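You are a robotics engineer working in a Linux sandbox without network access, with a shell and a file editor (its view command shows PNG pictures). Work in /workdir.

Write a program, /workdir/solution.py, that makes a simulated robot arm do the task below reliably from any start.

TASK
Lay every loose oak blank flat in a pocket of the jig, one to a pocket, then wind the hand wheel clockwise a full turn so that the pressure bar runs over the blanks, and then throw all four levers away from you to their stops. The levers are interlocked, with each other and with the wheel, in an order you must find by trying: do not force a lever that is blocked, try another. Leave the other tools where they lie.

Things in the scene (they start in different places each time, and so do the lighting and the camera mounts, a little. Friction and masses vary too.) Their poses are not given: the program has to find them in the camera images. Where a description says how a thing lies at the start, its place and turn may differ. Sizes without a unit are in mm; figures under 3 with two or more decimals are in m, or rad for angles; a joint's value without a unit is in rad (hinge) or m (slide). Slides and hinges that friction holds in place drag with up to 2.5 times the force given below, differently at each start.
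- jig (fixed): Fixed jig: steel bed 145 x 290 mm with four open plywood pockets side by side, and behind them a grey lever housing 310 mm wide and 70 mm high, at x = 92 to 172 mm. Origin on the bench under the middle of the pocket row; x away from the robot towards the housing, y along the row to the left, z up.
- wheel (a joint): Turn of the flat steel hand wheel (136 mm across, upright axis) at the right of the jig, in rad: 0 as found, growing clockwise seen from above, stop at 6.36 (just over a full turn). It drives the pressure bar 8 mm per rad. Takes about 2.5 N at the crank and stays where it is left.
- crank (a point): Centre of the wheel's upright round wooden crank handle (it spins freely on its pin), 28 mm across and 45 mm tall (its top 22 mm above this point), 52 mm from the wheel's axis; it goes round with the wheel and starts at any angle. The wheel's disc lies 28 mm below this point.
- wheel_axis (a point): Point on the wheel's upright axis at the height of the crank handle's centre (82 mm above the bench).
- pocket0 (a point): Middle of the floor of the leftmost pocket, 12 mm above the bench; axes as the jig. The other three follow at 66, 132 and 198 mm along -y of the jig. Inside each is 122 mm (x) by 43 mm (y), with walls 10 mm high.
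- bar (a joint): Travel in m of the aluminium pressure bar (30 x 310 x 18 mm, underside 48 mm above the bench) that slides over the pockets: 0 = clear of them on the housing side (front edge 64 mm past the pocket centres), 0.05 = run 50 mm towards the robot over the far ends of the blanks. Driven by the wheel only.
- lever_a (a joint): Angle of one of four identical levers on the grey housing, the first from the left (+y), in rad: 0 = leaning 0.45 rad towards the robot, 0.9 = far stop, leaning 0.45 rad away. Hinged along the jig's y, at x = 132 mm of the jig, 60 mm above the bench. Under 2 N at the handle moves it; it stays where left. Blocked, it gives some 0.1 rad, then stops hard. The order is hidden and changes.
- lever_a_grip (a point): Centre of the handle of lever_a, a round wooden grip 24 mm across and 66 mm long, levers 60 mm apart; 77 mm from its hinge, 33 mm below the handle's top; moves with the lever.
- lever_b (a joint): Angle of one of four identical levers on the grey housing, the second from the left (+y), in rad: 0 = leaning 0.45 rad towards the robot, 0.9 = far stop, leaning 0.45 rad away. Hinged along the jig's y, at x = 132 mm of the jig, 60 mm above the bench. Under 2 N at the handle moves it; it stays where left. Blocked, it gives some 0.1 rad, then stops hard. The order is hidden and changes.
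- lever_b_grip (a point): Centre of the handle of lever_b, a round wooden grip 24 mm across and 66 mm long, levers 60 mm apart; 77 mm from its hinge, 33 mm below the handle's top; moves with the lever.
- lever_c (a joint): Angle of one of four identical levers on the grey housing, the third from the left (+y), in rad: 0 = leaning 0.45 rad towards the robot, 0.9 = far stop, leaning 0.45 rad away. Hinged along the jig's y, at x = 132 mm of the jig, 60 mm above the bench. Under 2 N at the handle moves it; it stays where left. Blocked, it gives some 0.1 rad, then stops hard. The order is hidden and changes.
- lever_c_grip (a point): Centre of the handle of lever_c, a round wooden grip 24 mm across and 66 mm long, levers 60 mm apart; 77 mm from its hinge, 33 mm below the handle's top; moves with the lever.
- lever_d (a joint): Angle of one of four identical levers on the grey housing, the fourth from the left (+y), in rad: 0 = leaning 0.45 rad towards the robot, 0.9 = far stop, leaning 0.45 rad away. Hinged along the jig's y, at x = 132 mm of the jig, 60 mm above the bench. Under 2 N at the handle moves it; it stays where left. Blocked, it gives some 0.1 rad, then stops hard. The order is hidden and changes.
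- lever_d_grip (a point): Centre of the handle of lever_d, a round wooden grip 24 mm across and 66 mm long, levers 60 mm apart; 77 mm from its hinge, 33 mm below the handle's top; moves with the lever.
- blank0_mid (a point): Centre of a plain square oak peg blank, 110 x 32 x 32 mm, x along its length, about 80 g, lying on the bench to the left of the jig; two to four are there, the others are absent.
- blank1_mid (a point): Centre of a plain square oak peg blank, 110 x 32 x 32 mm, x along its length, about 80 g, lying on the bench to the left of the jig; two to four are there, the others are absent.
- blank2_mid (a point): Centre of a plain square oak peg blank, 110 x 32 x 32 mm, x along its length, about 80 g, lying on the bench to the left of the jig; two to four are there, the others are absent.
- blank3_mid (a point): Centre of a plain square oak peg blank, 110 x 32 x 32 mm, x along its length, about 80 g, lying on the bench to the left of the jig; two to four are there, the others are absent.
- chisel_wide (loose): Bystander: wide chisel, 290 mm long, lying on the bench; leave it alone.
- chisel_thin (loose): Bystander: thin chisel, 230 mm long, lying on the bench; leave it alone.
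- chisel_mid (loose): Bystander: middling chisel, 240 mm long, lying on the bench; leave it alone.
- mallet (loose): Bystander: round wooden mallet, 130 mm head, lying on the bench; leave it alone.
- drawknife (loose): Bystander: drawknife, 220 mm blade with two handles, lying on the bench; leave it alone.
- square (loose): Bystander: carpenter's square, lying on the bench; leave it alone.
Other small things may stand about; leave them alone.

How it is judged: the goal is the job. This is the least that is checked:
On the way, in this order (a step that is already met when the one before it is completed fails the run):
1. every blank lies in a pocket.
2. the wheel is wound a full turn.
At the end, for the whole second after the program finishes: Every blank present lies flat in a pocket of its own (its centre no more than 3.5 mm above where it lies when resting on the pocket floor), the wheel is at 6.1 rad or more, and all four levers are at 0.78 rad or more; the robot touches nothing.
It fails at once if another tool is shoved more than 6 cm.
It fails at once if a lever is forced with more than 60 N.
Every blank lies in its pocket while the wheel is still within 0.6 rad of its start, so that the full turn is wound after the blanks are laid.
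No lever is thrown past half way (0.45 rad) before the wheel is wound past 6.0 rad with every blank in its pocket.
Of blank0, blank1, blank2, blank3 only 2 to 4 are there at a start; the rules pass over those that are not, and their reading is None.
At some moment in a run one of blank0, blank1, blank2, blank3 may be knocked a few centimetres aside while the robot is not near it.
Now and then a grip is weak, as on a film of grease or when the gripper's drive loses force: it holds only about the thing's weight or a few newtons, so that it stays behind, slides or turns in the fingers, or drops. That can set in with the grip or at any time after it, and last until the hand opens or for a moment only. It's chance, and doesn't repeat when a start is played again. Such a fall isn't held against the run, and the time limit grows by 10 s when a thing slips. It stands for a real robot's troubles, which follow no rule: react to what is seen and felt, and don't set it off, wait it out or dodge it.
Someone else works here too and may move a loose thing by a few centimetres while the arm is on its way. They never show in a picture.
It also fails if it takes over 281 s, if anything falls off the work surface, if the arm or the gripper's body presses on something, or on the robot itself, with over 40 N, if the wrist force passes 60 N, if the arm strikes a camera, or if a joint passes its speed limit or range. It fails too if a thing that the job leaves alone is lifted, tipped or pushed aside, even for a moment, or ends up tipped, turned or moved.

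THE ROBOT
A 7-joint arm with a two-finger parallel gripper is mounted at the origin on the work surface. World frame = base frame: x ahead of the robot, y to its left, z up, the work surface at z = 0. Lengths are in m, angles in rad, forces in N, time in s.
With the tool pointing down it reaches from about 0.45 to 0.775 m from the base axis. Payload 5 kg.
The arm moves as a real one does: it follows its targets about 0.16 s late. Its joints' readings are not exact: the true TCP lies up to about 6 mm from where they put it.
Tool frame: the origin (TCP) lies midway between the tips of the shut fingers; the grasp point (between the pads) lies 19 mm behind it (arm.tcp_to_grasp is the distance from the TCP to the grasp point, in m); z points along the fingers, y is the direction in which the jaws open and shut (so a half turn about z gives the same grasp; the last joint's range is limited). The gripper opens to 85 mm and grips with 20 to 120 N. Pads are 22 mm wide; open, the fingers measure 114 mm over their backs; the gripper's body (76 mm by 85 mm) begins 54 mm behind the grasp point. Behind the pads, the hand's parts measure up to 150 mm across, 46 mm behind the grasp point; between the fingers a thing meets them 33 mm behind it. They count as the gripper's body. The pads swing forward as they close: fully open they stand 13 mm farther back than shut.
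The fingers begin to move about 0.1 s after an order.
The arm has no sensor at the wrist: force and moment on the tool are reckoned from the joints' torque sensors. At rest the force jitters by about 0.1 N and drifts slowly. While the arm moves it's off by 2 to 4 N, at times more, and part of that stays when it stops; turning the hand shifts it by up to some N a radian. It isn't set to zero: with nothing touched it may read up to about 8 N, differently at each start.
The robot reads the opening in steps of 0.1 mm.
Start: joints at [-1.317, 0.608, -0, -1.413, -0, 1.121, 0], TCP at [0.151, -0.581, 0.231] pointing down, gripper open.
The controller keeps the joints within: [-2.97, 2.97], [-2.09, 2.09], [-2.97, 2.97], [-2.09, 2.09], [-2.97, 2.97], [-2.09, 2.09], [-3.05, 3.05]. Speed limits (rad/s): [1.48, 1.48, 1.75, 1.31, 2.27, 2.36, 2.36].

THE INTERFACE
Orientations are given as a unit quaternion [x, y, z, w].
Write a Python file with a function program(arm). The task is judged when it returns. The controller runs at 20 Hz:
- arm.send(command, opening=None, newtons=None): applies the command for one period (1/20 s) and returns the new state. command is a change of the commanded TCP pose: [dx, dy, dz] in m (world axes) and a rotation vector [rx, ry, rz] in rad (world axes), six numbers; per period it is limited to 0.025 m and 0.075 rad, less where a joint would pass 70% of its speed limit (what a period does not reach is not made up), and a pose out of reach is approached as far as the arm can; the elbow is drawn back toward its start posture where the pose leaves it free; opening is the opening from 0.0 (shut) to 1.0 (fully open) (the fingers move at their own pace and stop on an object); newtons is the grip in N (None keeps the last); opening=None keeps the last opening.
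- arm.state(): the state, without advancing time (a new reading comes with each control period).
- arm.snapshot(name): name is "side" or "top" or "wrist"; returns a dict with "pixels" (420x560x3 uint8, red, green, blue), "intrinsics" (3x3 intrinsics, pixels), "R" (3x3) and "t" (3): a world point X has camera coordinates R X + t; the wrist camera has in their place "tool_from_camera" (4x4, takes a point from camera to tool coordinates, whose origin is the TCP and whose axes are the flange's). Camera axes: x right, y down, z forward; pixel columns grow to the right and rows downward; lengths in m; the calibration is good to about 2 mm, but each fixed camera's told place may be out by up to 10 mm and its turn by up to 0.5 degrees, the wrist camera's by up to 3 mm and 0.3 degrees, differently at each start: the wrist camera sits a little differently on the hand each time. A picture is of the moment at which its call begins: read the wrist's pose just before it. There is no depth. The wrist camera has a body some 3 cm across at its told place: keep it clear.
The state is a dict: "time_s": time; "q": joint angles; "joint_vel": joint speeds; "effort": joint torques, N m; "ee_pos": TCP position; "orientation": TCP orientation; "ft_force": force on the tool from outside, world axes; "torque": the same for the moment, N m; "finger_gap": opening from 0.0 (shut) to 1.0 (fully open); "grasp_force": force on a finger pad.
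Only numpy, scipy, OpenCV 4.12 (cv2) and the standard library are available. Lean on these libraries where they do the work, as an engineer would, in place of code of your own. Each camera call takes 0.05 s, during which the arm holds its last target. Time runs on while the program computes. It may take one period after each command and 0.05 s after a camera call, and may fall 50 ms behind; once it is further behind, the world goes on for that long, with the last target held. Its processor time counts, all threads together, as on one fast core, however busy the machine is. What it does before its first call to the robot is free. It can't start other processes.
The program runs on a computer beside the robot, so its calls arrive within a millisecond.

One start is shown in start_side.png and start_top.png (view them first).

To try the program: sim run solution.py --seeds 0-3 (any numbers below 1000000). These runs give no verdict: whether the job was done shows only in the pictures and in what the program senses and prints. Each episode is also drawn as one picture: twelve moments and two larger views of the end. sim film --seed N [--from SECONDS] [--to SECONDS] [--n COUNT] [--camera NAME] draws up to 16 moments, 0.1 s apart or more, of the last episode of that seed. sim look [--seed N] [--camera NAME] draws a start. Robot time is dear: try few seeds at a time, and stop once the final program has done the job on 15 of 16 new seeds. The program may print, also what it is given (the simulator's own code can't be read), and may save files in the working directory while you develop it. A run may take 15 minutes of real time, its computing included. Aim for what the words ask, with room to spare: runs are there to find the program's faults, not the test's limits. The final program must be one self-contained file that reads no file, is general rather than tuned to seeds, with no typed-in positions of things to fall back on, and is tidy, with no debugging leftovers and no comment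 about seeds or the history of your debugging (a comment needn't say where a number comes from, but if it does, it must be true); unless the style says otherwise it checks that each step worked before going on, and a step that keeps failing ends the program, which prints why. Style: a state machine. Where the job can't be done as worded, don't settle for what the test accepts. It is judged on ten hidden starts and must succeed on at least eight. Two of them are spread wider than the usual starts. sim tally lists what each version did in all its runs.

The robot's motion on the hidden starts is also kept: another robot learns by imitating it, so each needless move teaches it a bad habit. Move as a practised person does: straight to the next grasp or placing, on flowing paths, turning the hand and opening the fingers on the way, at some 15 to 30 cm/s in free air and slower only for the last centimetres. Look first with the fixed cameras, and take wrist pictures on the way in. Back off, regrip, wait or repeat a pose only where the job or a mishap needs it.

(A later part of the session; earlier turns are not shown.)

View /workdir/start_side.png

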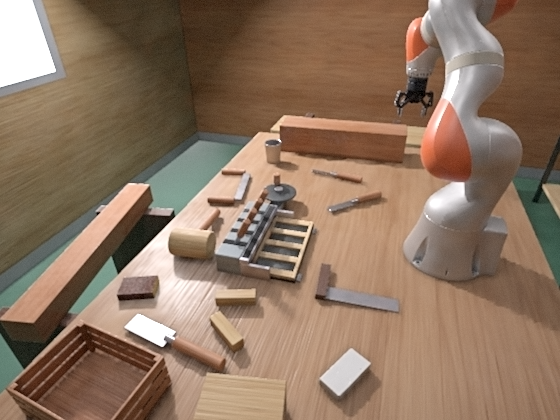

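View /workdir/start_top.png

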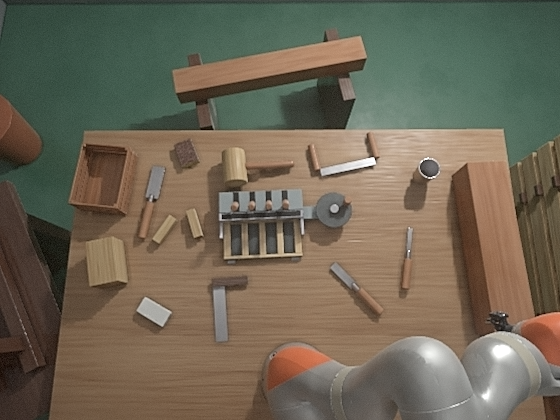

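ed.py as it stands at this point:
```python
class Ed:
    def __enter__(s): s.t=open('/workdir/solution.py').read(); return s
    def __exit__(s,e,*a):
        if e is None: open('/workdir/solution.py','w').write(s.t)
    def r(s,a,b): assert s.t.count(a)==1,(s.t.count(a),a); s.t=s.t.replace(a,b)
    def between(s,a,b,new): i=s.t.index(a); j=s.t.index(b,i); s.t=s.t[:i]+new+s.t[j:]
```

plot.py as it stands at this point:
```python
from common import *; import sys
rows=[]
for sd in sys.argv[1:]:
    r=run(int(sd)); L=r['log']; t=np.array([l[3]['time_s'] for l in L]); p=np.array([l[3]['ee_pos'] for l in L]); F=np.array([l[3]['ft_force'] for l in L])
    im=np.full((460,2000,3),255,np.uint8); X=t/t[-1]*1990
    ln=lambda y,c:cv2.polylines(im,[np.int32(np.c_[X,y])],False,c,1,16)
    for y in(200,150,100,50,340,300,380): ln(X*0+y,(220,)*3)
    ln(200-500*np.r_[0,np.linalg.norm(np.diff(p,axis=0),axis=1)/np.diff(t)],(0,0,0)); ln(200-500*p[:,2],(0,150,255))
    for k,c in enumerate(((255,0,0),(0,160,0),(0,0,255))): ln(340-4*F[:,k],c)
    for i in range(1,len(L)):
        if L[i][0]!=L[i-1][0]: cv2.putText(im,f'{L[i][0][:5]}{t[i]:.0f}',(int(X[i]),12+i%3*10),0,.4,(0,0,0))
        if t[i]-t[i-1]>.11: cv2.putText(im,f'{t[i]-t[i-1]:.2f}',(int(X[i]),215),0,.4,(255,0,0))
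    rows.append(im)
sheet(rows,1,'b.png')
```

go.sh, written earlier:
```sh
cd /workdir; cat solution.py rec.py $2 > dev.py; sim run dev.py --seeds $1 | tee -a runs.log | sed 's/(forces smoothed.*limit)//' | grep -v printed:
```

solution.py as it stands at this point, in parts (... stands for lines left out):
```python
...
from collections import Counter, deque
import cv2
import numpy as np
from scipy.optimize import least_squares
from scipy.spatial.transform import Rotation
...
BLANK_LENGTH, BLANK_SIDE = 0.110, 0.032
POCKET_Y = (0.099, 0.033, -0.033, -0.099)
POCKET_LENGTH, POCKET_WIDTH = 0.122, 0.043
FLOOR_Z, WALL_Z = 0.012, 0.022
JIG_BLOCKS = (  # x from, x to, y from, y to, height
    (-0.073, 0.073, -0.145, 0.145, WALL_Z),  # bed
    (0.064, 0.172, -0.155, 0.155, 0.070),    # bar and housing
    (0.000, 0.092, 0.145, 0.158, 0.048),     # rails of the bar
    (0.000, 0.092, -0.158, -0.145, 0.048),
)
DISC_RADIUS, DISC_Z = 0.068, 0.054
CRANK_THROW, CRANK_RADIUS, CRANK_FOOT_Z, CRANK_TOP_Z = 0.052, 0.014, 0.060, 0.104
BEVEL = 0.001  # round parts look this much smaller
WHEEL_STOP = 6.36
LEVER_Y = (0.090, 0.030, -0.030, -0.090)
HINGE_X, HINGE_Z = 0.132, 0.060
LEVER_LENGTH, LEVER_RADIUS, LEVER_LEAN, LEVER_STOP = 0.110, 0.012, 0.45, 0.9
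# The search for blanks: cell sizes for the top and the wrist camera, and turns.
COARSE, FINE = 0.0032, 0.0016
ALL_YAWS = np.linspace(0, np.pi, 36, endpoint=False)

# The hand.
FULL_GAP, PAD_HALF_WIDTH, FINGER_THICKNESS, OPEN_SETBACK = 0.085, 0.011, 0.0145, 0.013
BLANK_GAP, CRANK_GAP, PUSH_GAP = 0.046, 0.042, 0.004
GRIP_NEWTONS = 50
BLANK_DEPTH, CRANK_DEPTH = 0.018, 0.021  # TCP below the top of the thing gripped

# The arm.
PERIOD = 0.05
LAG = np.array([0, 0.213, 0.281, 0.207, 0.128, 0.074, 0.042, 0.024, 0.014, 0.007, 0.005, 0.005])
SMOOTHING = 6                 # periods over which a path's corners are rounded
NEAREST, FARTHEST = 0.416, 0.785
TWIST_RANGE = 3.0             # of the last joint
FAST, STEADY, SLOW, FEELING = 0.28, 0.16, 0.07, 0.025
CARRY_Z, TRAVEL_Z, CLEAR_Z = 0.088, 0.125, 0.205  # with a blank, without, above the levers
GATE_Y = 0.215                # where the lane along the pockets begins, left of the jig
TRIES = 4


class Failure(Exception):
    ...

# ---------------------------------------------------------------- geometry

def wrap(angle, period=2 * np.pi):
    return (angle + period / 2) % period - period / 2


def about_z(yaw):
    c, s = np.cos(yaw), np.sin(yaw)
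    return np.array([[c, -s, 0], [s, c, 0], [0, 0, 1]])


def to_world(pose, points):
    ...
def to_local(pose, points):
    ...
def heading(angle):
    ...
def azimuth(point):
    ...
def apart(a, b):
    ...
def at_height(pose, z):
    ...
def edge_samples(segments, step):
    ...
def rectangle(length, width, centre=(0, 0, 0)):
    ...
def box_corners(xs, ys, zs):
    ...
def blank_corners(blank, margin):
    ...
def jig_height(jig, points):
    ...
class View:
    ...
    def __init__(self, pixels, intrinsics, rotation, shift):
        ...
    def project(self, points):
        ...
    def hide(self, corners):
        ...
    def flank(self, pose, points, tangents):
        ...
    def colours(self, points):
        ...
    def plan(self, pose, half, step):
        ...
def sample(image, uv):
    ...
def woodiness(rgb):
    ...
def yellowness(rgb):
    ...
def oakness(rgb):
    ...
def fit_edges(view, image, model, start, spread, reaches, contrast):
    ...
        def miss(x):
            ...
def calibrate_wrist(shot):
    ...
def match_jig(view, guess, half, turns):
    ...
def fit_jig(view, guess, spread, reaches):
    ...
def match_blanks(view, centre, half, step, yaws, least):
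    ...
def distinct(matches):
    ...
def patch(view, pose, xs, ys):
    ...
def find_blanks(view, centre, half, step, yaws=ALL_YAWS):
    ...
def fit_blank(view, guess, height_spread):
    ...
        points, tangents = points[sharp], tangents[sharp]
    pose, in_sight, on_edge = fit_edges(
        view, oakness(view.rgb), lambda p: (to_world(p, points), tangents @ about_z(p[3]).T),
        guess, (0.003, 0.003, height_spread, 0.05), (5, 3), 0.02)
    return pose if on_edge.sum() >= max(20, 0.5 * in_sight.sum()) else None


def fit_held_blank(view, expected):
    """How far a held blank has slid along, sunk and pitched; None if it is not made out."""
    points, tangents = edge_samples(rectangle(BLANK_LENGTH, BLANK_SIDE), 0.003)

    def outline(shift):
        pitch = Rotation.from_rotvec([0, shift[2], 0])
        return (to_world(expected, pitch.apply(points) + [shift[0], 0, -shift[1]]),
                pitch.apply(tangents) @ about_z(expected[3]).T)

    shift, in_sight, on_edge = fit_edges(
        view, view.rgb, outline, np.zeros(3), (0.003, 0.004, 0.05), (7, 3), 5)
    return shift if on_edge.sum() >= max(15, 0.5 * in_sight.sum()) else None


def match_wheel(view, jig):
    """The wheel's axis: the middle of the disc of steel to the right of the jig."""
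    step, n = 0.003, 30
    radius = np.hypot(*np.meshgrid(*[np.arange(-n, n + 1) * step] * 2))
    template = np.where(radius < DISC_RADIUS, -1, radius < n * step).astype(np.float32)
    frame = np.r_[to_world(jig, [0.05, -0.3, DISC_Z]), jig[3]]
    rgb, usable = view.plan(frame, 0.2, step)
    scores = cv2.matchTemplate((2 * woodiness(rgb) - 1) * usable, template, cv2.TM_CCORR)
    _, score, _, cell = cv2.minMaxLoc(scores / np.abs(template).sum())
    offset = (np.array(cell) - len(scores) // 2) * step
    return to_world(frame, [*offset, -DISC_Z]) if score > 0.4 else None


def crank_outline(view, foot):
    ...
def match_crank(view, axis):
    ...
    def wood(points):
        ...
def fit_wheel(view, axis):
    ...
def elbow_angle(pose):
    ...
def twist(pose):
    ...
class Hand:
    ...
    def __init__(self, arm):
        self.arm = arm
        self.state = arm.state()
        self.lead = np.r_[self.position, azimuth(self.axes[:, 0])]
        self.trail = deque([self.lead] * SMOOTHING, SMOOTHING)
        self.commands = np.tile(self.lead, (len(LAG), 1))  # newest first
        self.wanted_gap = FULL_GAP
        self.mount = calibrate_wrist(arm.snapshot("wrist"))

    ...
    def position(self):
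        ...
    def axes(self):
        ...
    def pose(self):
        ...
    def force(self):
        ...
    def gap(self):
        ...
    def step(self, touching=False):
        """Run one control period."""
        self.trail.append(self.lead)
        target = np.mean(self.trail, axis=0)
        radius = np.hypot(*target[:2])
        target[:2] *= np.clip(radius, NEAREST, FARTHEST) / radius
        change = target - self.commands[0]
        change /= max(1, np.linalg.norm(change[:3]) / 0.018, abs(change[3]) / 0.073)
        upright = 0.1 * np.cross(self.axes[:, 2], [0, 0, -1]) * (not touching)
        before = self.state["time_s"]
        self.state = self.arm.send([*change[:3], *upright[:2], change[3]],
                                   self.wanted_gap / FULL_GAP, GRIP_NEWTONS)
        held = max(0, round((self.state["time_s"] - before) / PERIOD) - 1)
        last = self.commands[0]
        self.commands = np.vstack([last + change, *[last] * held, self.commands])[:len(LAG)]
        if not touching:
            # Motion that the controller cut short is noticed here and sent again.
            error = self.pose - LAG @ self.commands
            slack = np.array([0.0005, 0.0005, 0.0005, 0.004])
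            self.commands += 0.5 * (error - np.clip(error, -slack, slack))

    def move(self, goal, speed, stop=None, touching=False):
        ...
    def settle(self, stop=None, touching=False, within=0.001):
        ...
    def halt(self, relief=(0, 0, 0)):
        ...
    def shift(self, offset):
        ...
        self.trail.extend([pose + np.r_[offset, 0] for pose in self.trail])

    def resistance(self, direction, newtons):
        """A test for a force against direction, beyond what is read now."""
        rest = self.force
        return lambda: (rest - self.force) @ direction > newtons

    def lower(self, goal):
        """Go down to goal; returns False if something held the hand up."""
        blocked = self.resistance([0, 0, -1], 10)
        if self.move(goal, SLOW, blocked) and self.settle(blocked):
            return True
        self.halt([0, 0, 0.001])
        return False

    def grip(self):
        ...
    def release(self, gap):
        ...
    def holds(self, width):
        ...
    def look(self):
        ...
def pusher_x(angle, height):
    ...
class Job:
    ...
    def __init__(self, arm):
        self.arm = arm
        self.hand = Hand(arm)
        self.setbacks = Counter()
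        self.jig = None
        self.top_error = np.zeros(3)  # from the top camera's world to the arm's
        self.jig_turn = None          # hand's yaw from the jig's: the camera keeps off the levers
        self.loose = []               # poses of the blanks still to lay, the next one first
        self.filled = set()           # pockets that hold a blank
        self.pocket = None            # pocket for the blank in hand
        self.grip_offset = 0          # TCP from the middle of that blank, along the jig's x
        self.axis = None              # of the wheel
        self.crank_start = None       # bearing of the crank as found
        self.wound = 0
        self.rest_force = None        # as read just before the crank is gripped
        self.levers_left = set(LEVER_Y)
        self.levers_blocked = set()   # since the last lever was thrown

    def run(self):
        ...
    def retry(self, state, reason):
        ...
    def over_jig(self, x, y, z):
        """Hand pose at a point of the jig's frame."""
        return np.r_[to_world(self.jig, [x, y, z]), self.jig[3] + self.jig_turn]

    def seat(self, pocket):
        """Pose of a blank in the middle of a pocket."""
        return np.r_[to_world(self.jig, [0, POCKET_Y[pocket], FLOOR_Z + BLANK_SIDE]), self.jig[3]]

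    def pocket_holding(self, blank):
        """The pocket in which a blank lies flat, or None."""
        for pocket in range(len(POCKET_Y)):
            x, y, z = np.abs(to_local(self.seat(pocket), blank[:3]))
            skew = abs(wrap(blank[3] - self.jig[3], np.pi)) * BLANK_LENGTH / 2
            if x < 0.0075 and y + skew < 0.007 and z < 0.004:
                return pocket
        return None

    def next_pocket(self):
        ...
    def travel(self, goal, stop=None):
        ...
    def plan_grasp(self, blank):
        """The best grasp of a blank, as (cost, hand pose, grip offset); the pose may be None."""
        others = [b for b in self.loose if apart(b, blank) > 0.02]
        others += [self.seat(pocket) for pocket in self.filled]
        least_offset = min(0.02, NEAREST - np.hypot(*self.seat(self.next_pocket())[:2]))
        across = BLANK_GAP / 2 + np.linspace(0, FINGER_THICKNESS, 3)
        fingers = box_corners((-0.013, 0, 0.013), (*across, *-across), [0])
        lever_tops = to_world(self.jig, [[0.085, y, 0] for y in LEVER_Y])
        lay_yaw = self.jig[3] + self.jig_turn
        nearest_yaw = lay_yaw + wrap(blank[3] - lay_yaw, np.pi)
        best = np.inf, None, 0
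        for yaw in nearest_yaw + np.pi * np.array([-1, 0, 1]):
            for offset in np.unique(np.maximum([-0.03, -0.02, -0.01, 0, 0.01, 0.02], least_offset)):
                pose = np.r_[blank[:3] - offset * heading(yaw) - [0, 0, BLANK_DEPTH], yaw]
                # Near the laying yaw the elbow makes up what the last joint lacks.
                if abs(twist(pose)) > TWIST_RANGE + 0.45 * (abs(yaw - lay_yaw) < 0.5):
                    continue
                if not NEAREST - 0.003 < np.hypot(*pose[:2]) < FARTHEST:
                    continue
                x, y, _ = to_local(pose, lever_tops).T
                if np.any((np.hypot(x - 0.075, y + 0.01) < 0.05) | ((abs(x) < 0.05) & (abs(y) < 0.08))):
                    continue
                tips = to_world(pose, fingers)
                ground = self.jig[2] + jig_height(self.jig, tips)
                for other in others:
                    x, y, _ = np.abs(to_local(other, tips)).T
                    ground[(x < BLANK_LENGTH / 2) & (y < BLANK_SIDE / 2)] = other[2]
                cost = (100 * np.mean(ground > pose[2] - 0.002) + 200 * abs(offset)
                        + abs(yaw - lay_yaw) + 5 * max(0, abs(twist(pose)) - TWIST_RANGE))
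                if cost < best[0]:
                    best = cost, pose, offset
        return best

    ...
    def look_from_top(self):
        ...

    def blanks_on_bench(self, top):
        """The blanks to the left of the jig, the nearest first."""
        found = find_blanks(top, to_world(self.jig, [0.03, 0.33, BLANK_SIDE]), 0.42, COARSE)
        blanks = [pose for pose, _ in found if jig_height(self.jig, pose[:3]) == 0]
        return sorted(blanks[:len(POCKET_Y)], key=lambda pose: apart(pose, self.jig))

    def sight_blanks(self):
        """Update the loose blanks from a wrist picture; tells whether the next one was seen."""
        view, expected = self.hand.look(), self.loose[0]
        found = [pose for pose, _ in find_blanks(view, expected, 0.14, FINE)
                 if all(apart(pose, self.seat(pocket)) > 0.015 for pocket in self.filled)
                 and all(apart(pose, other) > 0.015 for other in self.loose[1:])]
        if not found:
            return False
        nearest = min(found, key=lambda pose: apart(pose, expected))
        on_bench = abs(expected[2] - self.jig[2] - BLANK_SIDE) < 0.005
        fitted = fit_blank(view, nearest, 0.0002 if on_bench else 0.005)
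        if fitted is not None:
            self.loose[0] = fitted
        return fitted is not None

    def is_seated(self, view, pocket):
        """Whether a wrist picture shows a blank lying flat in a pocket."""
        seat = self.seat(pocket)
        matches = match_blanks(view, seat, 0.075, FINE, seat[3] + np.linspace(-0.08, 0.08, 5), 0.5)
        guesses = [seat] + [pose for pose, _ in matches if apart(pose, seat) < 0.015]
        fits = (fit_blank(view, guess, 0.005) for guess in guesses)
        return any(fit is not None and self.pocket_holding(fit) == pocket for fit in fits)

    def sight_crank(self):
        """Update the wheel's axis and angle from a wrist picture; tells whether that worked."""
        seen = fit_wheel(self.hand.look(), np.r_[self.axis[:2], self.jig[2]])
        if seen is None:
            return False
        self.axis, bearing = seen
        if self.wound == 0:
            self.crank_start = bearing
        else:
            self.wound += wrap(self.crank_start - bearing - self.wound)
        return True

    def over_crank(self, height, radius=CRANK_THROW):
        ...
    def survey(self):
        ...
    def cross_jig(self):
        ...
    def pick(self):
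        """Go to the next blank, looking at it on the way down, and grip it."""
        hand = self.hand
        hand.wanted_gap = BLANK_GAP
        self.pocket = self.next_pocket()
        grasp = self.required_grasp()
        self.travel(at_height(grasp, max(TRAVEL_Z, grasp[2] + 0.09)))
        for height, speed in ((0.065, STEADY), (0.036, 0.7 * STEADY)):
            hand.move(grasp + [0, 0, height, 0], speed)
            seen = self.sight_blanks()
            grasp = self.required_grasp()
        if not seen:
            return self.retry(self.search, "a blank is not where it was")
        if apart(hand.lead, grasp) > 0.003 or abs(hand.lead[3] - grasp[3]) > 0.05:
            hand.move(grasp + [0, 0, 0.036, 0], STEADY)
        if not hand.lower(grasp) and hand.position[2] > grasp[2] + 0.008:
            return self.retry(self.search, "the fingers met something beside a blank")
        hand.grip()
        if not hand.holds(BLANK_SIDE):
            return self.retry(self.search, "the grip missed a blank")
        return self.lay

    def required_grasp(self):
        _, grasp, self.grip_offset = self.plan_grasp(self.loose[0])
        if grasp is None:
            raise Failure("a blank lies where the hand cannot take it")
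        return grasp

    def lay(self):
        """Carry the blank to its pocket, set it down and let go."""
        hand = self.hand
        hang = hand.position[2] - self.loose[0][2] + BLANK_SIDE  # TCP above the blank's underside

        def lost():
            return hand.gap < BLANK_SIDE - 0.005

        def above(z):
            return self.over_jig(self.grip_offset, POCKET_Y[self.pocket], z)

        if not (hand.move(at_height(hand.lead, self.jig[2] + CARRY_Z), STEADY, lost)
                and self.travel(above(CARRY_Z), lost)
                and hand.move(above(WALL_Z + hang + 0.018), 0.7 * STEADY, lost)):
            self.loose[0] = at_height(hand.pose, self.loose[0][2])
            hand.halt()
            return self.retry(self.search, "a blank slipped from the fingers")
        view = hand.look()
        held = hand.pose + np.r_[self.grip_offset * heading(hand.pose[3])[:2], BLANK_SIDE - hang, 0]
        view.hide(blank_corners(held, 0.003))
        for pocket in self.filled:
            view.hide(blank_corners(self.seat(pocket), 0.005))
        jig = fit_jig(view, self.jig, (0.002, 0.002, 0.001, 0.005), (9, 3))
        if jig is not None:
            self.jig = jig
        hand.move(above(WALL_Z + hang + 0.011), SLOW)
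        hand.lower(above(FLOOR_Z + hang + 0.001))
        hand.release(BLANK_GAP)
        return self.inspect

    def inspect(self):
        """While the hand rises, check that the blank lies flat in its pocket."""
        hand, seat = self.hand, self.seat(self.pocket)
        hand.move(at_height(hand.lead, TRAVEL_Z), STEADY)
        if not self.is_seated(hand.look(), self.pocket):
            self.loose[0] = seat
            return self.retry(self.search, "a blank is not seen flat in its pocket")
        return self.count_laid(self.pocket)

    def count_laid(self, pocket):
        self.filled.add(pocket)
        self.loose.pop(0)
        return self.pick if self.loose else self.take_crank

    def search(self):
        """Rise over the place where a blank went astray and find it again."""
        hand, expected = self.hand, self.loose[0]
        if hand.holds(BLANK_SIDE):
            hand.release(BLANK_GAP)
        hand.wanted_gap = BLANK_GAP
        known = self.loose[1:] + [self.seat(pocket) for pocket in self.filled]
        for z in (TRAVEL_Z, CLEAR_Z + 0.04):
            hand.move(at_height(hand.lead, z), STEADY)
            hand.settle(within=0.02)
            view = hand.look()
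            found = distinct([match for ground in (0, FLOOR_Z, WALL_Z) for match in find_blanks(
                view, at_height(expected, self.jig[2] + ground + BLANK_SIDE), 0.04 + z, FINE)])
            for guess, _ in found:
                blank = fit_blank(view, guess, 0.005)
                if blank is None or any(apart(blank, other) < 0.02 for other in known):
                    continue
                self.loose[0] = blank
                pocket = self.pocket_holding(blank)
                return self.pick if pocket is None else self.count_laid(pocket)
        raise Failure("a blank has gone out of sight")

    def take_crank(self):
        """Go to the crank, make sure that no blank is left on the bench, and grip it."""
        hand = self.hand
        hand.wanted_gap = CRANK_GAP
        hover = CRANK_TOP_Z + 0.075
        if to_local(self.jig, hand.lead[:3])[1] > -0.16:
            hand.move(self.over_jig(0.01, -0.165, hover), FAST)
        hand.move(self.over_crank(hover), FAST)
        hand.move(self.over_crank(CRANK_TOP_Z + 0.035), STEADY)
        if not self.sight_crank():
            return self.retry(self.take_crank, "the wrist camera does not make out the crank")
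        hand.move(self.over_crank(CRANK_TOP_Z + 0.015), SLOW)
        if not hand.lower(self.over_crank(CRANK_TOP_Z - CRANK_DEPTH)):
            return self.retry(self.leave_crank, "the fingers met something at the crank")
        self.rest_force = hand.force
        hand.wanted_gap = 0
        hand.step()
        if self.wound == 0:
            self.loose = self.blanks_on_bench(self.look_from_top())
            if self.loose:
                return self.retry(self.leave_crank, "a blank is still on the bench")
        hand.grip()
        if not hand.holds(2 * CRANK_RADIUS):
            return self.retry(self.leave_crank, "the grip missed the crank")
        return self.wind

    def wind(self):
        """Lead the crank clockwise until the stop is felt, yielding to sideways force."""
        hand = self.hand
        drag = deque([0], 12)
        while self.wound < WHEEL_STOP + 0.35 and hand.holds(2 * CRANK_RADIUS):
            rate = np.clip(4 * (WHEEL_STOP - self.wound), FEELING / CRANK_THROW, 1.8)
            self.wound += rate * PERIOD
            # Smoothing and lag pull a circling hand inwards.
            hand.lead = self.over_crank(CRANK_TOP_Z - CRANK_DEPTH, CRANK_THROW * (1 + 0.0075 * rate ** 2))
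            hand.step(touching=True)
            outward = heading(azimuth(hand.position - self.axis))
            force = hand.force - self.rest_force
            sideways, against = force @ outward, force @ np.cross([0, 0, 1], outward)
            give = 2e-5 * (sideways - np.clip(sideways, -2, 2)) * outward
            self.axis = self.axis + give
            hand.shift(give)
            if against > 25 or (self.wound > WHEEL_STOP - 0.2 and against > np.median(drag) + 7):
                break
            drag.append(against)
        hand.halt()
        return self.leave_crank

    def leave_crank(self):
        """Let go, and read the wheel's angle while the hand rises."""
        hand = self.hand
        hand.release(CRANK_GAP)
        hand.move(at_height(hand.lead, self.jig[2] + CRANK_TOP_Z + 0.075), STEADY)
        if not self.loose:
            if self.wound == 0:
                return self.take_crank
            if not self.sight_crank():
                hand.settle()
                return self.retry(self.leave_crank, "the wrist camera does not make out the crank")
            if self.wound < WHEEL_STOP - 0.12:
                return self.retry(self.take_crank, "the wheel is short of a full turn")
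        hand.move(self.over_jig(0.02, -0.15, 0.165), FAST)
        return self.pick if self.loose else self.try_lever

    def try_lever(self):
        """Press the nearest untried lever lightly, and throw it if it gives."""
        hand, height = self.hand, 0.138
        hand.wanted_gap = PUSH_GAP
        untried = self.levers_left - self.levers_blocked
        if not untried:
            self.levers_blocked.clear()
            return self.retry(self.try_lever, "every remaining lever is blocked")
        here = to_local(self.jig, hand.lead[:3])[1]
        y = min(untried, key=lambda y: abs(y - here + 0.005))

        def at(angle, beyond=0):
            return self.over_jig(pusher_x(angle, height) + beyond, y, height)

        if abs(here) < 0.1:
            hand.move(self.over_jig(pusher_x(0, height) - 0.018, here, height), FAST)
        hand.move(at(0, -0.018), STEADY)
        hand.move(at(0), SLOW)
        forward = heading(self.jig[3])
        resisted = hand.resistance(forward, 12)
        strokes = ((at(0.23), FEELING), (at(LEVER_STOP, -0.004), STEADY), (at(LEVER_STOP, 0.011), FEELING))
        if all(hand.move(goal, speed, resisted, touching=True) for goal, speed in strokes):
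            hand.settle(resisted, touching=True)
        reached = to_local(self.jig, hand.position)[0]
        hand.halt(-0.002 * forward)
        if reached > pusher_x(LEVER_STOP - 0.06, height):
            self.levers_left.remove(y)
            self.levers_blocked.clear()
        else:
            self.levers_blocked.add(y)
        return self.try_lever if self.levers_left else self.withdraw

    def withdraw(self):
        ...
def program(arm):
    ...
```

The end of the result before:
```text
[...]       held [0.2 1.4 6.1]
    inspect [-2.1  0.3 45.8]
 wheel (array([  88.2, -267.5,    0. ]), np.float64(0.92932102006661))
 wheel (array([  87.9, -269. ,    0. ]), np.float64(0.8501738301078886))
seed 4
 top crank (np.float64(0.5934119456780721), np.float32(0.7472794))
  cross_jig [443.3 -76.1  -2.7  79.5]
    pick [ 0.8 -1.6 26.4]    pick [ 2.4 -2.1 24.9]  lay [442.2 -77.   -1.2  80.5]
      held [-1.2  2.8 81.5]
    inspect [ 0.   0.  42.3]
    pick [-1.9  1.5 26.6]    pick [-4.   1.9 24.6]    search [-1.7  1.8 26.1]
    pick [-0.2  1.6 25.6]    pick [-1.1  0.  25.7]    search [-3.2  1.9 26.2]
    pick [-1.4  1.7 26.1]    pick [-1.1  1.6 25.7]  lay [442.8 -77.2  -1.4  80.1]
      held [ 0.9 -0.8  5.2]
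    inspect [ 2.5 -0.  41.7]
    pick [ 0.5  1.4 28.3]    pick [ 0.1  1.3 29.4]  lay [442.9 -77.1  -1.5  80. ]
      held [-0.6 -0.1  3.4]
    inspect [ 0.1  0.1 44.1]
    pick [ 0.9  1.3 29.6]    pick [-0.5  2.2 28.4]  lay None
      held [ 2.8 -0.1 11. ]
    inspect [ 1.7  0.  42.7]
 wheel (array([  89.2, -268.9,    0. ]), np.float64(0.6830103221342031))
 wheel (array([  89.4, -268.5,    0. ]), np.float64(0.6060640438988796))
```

```bash
cd /workdir; python3 - <<'E'
from ed import Ed
with Ed() as e:
    e.between("def fit_held_blank(","def match_wheel(","")
    e.r("GRIP_NEWTONS = 50\n","BLANK_NEWTONS, CRANK_NEWTONS = 20, 50    # a blank that meets something slides in the fingers\n")
    e.r("FULL_GAP, GRIP_NEWTONS)","FULL_GAP, self.newtons)")
    e.r("        self.wanted_gap = FULL_GAP\n","        self.wanted_gap, self.newtons = FULL_GAP, BLANK_NEWTONS\n")
    e.r("0.416, 0.785","0.416, 0.80"); e.r("TRIES = 4","TRIES = 6"); e.r("0.07, 0.025","0.07, 0.02")
    e.between("    def lower(","    def grip(",'''    def lower(self, goal, speed=SLOW):
        """Go down to goal or to a touch; returns by how much the hand was held up."""
        blocked = self.resistance([0, 0, -1], 8)
        if not (self.move(goal, speed, blocked) and self.settle(blocked)):
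            self.halt([0, 0, 0.001])
        return self.position[2] - goal[2]

''')
    e.r('''    def pocket_holding(self, blank):
        """The pocket in which a blank lies flat, or None."""''','''    def pocket_holding(self, blank, proud):
        """The pocket in which a blank lies, seen at most proud too high, or None."""''')
    e.r("x, y, z = np.abs(to_local(self.seat(pocket), blank[:3]))","x, y, z = to_local(self.seat(pocket), blank[:3])")
    e.r("if x < 0.0075 and y + skew < 0.007 and z < 0.004:","if abs(x) < 0.009 and abs(y) + skew < 0.0075 and z < proud:")
    e.r("least_offset = min(0.02, NEAREST - ","least_offset = min(0.025, NEAREST + 0.002 - ")
    e.r("(abs(y) < 0.08)","(abs(y) < 0.085)")
    e.between("                cost = (100 *","                if cost < best",'''                lift = max(0, ground.max() + 0.003 - pose[2])
                if lift > BLANK_DEPTH - 0.006:
                    continue
                pose[2] += lift
                cost = (700 * lift + 200 * abs(offset) + abs(yaw - lay_yaw)
                        + 5 * max(0, abs(twist(pose)) - TWIST_RANGE))
''')
    e.between("    def sight_blanks(","    def sight_crank(",'''    def on_bench(self, blank):
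        """Whether no part of a blank lies on the jig."""
        return not jig_height(self.jig, blank_corners(blank, -0.004)).any()

    def measure_blank(self, view, guess):
        """Fit a blank's pose, taking its height from the bench if it lies there."""
        bench = self.jig[2] + BLANK_SIDE
        if self.on_bench(guess):
            on_ray = view.eye + (guess[:3] - view.eye) * (view.eye[2] - bench) / (view.eye[2] - guess[2])
            blank = fit_blank(view, np.r_[on_ray, guess[3]], 0)
            if blank is not None:
                return blank
        blank = fit_blank(view, guess, 0.005)
        return None if blank is None else at_height(blank, max(bench, blank[2]))

    def sight_blank(self, levels, half):
        """Update the next blank from a wrist picture; tells whether it was seen."""
        view, expected = self.hand.look(), self.loose[0]
        known = self.loose[1:] + [self.seat(pocket) for pocket in self.filled]
        found = distinct([match for z in levels
                          for match in find_blanks(view, at_height(expected, z), half, FINE)])
        for guess, _ in sorted(found, key=lambda match: 2 * apart(match[0], expected) - match[1]):
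            if all(apart(guess, other) > 0.022 for other in known):
                blank = self.measure_blank(view, guess)
                if blank is not None:
                    self.loose[0] = blank
                    return True
        return False

    def outlines_in(self, view, pocket):
        """Poses of blank outlines that lie along a pocket."""
        seat = self.seat(pocket)
        matches = match_blanks(view, seat, 0.075, FINE, seat[3] + np.linspace(-0.08, 0.08, 5), 0.45)
        return [pose for pose, _ in matches if apart(pose, seat) < 0.014]

''')
    e.between("        grasp = self.required_grasp()\n        self.travel","        hand.grip()",'''        grasp = self.choose_grasp()
        self.travel(at_height(grasp, max(TRAVEL_Z, grasp[2] + 0.09)))
        for height, speed, half in ((0.065, STEADY, 0.135), (0.036, 0.7 * STEADY, 0.1)):
            hand.move(grasp + [0, 0, height, 0], speed)
            seen = self.sight_blank([self.loose[0][2]], half)
            _, grasp, self.grip_offset = self.plan_grasp(self.loose[0])
            if grasp is None:
                return self.retry(self.search, "there is no room for the fingers beside a blank")
        if not seen:
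            return self.retry(self.search, "a blank is not where it was")
        if apart(hand.lead, grasp) > 0.003 or abs(hand.lead[3] - grasp[3]) > 0.05:
            hand.move(grasp + [0, 0, 0.036, 0], STEADY)
        if hand.lower(grasp) > 0.008:
            return self.retry(self.search, "the fingers met something beside a blank")
''')
    e.between("    def required_grasp(","    def lay(","")
    e.r("    # Looking\n",'''    def choose_grasp(self):
        """Put a blank that can be taken first in line, and return its grasp."""
        for _ in self.loose:
            _, grasp, _ = self.plan_grasp(self.loose[0])
            if grasp is not None:
                return grasp
            self.loose = self.loose[1:] + self.loose[:1]
        raise Failure("a blank lies where the hand cannot take it")

    # Looking
''')
    e.r('''            self.loose[0] = at_height(hand.pose, self.loose[0][2])
            hand.halt()
''','''            self.loose[0] = at_height(hand.pose, self.loose[0][2])
            hand.lead = at_height(hand.commands[0], hand.lead[2])
''')
    e.r("(0.002, 0.002, 0.001, 0.005), (9, 3))","(0.003, 0.002, 0.001, 0.005), (20, 6, 3))")
    e.between("        hand.move(above(WALL_Z + hang + 0.011)","    def count_laid",'''        hand.move(above(WALL_Z + hang + 0.011), SLOW)
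        self.held_up = hand.lower(above(max(FLOOR_Z + hang, WALL_Z) + 0.002), 0.7 * SLOW)
        hand.release(BLANK_GAP)
        return self.inspect

    def inspect(self):
        """While the hand rises, check that the blank lies flat in its pocket."""
        hand, seat = self.hand, self.seat(self.pocket)
        hand.move(at_height(hand.lead, TRAVEL_Z), STEADY)
        view = hand.look()
        proud = 0.006 if self.held_up < 0.003 else 0.0025
        for guess in self.outlines_in(view, self.pocket) + [seat]:
            blank = fit_blank(view, guess, 0.005)
            if blank is not None and self.pocket_holding(blank, proud) == self.pocket:
                return self.count_laid(self.pocket)
        self.loose[0] = seat
        return self.retry(self.search, "a blank is not seen flat in its pocket")

''')
    e.r("        self.held_up = hand.lower(above(max(FLOOR_Z + hang, WALL_Z) + 0.002), 0.7 * SLOW)\n","        held_up = hand.lower(above(max(FLOOR_Z + hang, WALL_Z) + 0.002), 0.7 * SLOW)\n        self.went_in = held_up < 0.003 and not lost()\n")
    e.r("0.006 if self.held_up < 0.003 else 0.0025","0.006 if self.went_in else 0.0025")
    e.r("        self.axis = None              # of","        self.went_in = False          # that blank was lowered into its pocket without a touch\n        self.axis = None              # of")
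    e.r("return self.pick if self.loose else self.take_crank","return self.pick if self.loose else self.pass_pockets")
    e.between("        if hand.holds(BLANK_SIDE):\n            hand.release","        hand.move(self.over_crank(hover)",'''        hand.wanted_gap = BLANK_GAP
        if hand.state["grasp_force"] > 5:
            hand.release(BLANK_GAP)
        levels = self.jig[2] + BLANK_SIDE + np.array([0, FLOOR_Z, WALL_Z])
        for z in (TRAVEL_Z, CLEAR_Z + 0.04):
            hand.move(at_height(hand.lead, z), STEADY)
            hand.settle(within=0.03)
            if self.sight_blank(levels, z + 0.03):
                pocket = self.pocket_holding(self.loose[0], 0.0025)
                return self.pick if pocket is None else self.count_laid(pocket)
        for blank in self.blanks_on_bench(self.look_from_top()):
            if all(apart(blank, other) > 0.03 for other in self.loose[1:]):
                self.loose[0] = blank
                return self.pick
        raise Failure("a blank has gone out of sight")

    def pass_pockets(self):
        """On the way to the wheel, check that every blank is still in its pocket."""
        hand = self.hand
        hand.wanted_gap = CRANK_GAP
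        if to_local(self.jig, hand.lead[:3])[1] > -0.05:
            hand.move(self.over_jig(0.01, -0.05, 0.16), FAST)
        view = hand.look()
        for pocket in sorted(self.filled):
            if not self.outlines_in(view, pocket):
                self.filled.remove(pocket)
                self.loose = [self.seat(pocket)]
                hand.move(self.over_jig(0, POCKET_Y[pocket], TRAVEL_Z), STEADY)
                return self.retry(self.search, "a blank is no longer seen in its pocket")
        hand.move(np.r_[to_world(self.jig, [0.015, -0.165, HOVER_Z]), self.over_crank(0)[3]], FAST)
        return self.take_crank

    def take_crank(self):
        """Go to the crank, make sure that no blank is left on the bench, and grip it."""
        hand = self.hand
''')
    e.r("hand, expected = self.hand, self.loose[0]\n        hand.wanted","hand = self.hand\n        hand.wanted")
    e.r("self.over_crank(hover)","self.over_crank(HOVER_Z)")
    e.r("GATE_Y = ","HOVER_Z = 0.18                # over the crank\nGATE_Y = ")
    e.r("self.jig[2] + CRANK_TOP_Z + 0.075","HOVER_Z")
    e.r("if not hand.lower(self.over_crank(CRANK_TOP_Z - CRANK_DEPTH)):","if hand.lower(self.over_crank(CRANK_TOP_Z - CRANK_DEPTH)) > 0.002:")
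    e.r("        hand.wanted_gap = 0\n        hand.step()","        hand.wanted_gap, hand.newtons = 0, CRANK_NEWTONS\n        hand.step()")
    e.r("        hand.wanted_gap = BLANK_GAP\n        self.pocket","        hand.wanted_gap, hand.newtons = BLANK_GAP, BLANK_NEWTONS\n        self.pocket")
    e.between("        drag = deque([0], 12)","            if against > 25",'''        drag, yielded = deque([0], 12), np.zeros(3)
        while self.wound < WHEEL_STOP + 0.35 and hand.holds(2 * CRANK_RADIUS):
            rate = np.clip(4 * (WHEEL_STOP - self.wound), 0.3, 1.8)
            self.wound += rate * PERIOD
            radius = CRANK_THROW * (1 + 0.0075 * rate ** 2)  # smoothing and lag shrink the circle
            hand.lead = self.over_crank(CRANK_TOP_Z - CRANK_DEPTH, radius) + np.r_[yielded, 0]
            hand.step(touching=True)
            outward = heading(azimuth(hand.position - yielded - self.axis))
            force = hand.force - self.rest_force
            sideways, against = force @ outward, force @ np.cross([0, 0, 1], outward)
            give = 2e-5 * beyond(sideways, 2) * outward + [0, 0, 3e-6 * beyond(force[2], 3)]
            yielded += give
            hand.shift(give)
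''')
    e.r("0.5 * (error - np.clip(error, -slack, slack))","0.5 * beyond(error, slack)")
    e.r("def about_z(",'''def beyond(value, slack):
    """The part of a value that lies outside plus or minus slack."""
    return value - np.clip(value, -slack, slack)


def about_z(''')
    e.between("        def at(angle, beyond","        return self.try_lever if",'''        def at(angle, ahead=0):
            return self.over_jig(pusher_x(angle, height) + ahead, y, height)

        if abs(here) < 0.1:
            hand.move(self.over_jig(pusher_x(0, height) - 0.018, here, height), FAST)
        hand.move(at(0, -0.018), 0.8 * FAST)
        hand.move(at(0), SLOW)
        forward = heading(self.jig[3])
        resisted = hand.resistance(forward, 12)
        strokes = ((at(0.22), 1.4 * FEELING), (at(LEVER_STOP, -0.012), STEADY),
                   (at(LEVER_STOP, -0.002), SLOW), (at(LEVER_STOP, 0.012), FEELING))
        stopped = not (all(hand.move(goal, speed, resisted, touching=True) for goal, speed in strokes)
                       and hand.settle(resisted, touching=True))
        reached = to_local(self.jig, hand.position)[0]
        hand.halt(-0.002 * forward)
        if not stopped:
            return self.retry(self.try_lever, "a lever's stop was not felt")
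        if reached > pusher_x(LEVER_STOP - 0.03, height):
            self.levers_left.remove(y)
            self.levers_blocked.clear()
        else:
            self.levers_blocked.add(y)
''')
E
cat > h_low.py <<'E'
_lower=Hand.lower
def _l(self,goal,speed=SLOW):
    return _lower(self,goal+(np.array([0.012,0,0,0]) if speed!=SLOW and not hasattr(self,'_d') and not setattr(self,'_d',1) and not self.move(self.lead+[.012,0,0,0],.1) is None else 0),speed)
Hand.lower=_l
E
bash go.sh 5 h_low.py; bash go.sh 6-9; python3 plot.py 5 6 7 8 9
```

View /workdir/b.png

```text
seed 5: ran (77.12 s, 0.37 s of it while the program computed)
  peaks : {'wrist_N': 24.16, 'joint_speed': 0.57}; upsets: ['blank3 knocked at 57.9 s']
    41.7 s: a blank is no longer seen in its pocket
    42.5 s: a blank is no longer seen in its pocket
    45.0 s: a blank slipped from the fingers
    51.3 s: a blank is no longer seen in its pocket
    Done: blanks laid, wheel wound, levers thrown.
    KEY 5854342 filled {0, 1, 2, 3} maxq7 3.0428 maxq4 2.043
    survey@0.1  | cross_jig@0.2 [469.2 -94.   -3.  -35.1] | pick@3.0  | lay@6.1 [467.2 -94.8  -1.3 -37.8] | inspect@10.9 [-1.3  1.3  3.8] | pick@11.6  | lay@16.2 [467.2 -95.   -1.6 -38.4] | inspect@20.8 [-1.   0.7  0.8] | pick@21.5  | lay@26.7 [467.4 -95.7  -1.6 -39.3] | inspect@31.8 [ 0.3  0.6 -0.2] | pick@32.5  | lay@36.4 [467.4 -95.7  -1.6 -39.3] | inspect@40.1 [-0.1  0.6  0.2] | search@41.7  | search@42.5  | pick@42.7  | lay@44.6 [467.4 -95.7  -1.6 -39.3] | search@45.0  | pick@45.5  | lay@47.4 [467.4 -95.7  -1.6 -39.3] | inspect@49.3 [ 0.1  0.7 -0.7] | search@51.3  | take_crank@53.7  | wind@56.1 6.47 | leave_crank@60.4 6.354 | try_lever@61.8 [149.7 -90. ] | try_lever@64.4 [149.8 -30. ] | try_lever@67.4 [72.3 30. ] | try_lever@69.1 [150.   90.1] | try_lever@71.8 [149.8  30. ] | withdraw@74.8 
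seed 5 drawn, picture: /workdir/pics/film_56_5.png
1 run
seed 6: ran (64.74 s, 0.29 s of it while the program computed)
  peaks : {'wrist_N': 23.45, 'joint_speed': 0.56}; upsets: ['blank0 knocked at 28.7 s']
    28.9 s: a blank is no longer seen in its pocket
    34.9 s: a blank is no longer seen in its pocket
    Done: blanks laid, wheel wound, levers thrown.
    KEY 5922223 filled {0, 1, 2} maxq7 3.0161 maxq4 2.066
    survey@0.1  | cross_jig@0.1 [ 430.8 -107.5   -2.6   93.3] | pick@2.9  | lay@5.8 [ 429.6 -108.    -2.3   92.2] | inspect@9.2 [-1.   0.4  1.7] | pick@9.8  | lay@13.7 [ 429.8 -108.5   -2.3   92.1] | inspect@17.3 [-0.1  0.4  1.3] | pick@18.0  | lay@22.7 [ 429.8 -108.5   -2.3   92.1] | inspect@27.2 [-1.9  0.5  2.5] | search@28.9  | pick@29.0  | lay@31.0 [ 429.6 -108.    -2.4   91.3] | inspect@33.0 [-0.4  0.4  1.8] | search@34.9  | take_crank@37.2  | wind@39.6 6.47 | leave_crank@43.9 6.361 | try_lever@45.3 [ 71.9 -90. ] | try_lever@46.6 [ 72.3 -30. ] | try_lever@47.9 [72.3 30. ] | try_lever@49.3 [149.3  90. ] | try_lever@51.9 [73.4 30. ] | try_lever@53.6 [149.2 -30. ] | try_lever@56.3 [149.1 -89.9] | try_lever@59.2 [149.1  30.1] | withdraw@62.4 
seed 7: ran (44.8 s, 0.05 s of it while the program computed)
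  peaks : {'wrist_N': 23.19, 'joint_speed': 0.67}; upsets: ['blank0 knocked at 33.0 s']
    Done: blanks laid, wheel wound, levers thrown.
    KEY 5626638 filled {0, 1} maxq7 3.0416 maxq4 1.955
    survey@0.1  | cross_jig@0.1 [495.7 -27.8  -2.4 -42.5] | pick@3.2  | lay@6.0 [494.  -27.8  -2.8 -43.2] | inspect@9.4 [-1.2  0.5  2.7] | pick@10.2  | lay@13.6 [494.7 -28.9  -2.7 -44.3] | inspect@16.9 [-0.8  0.5  1.9] | take_crank@18.8  | wind@21.0 6.515 | leave_crank@25.4 6.367 | try_lever@26.9 [ 69.9 -90.3] | try_lever@28.1 [ 72.3 -30.3] | try_lever@29.5 [71.1 29.7] | try_lever@30.9 [149.3  89.7] | try_lever@33.5 [149.   29.7] | try_lever@36.5 [148.8 -30.3] | try_lever@39.5 [148.1 -90.2] | withdraw@42.5 
seed 8: ran (57.35 s, 0.3 s of it while the program computed)
  peaks : {'wrist_N': 19.54, 'joint_speed': 0.62}; upsets: ['blank0 was moved 16 mm at 4.0 s', 'blank3 knocked at 16.1 s']
    21.4 s: a blank is not where it was
    31.1 s: a blank is no longer seen in its pocket
    Done: blanks laid, wheel wound, levers thrown.
    KEY 5867560 filled {0, 1, 2} maxq7 3.0374 maxq4 2.013
    survey@0.1  | cross_jig@0.1 [445.7 -53.2  -0.3  65.8] | pick@3.0  | lay@6.0 [443.3 -55.1  -2.2  61.8] | inspect@10.4 [1.7 0.6 0.6] | pick@11.1  | lay@14.7 [443.2 -55.2  -2.8  62.7] | inspect@18.2 [0.8 0.6 1.7] | pick@18.9  | search@21.4  | pick@23.2  | lay@25.7 [443.2 -55.2  -2.8  62.7] | inspect@29.5 [1.7 0.6 0.6] | search@31.1  | take_crank@31.9  | wind@34.8 6.455 | leave_crank@39.0 6.346 | try_lever@40.8 [149.5 -89.9] | try_lever@43.4 [ 72.4 -30. ] | try_lever@45.0 [72.4 30. ] | try_lever@46.4 [149.4  90. ] | try_lever@49.0 [149.7  30.1] | try_lever@52.0 [149.7 -29.9] | withdraw@55.0 
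seed 9: ran (70.13 s, 0.33 s of it while the program computed)
  peaks : {'wrist_N': 23.39, 'joint_speed': 0.61}; upsets: ['blank0 was moved 22 mm at 5.1 s', 'blank3 knocked at 40.5 s']
    36.9 s: a blank is no longer seen in its pocket
    37.8 s: a blank is no longer seen in its pocket
    Done: blanks laid, wheel wound, levers thrown.
    KEY 5761718 filled {0, 1, 2, 3} maxq7 3.0352 maxq4 1.869
    survey@0.1  | cross_jig@0.2 [502.2 -88.3  -1.   -9.2] | pick@3.1  | lay@6.1 [498.3 -89.8  -0.9 -11.8] | inspect@10.2 [ 2.3  0.3 -1.8] | pick@10.9  | lay@15.3 [498.5 -89.9  -1.3 -12.9] | inspect@19.5 [ 0.7  0.4 -0.2] | pick@20.2  | lay@23.7 [498.7 -90.1  -1.3 -12.5] | inspect@27.2 [ 2.8  0.1 -2.4] | pick@27.9  | lay@31.7 [498.7 -90.1  -1.3 -12.5] | inspect@35.3 [ 2.3  0.3 -0.9] | search@36.9  | search@37.8  | take_crank@40.0  | wind@42.3 6.485 | leave_crank@46.6 6.363 | try_lever@47.9 [ 73.3 -90. ] | try_lever@49.2 [ 73.7 -30. ] | try_lever@50.7 [150.9  30.1] | try_lever@53.4 [ 72.4 -30. ] | try_lever@55.2 [ 72.5 -90. ] | try_lever@56.6 [150.9  90. ] | try_lever@59.9 [ 73.6 -30. ] | try_lever@61.9 [150.8 -89.9] | try_lever@64.7 [150.8 -30. ] | withdraw@67.8 
seed 6 drawn, picture: /workdir/pics/film_60_6.png
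seed 7 drawn, picture: /workdir/pics/film_60_7.png
seed 8 drawn, picture: /workdir/pics/film_60_8.png
seed 9 drawn, picture: /workdir/pics/film_60_9.png
4 run
```

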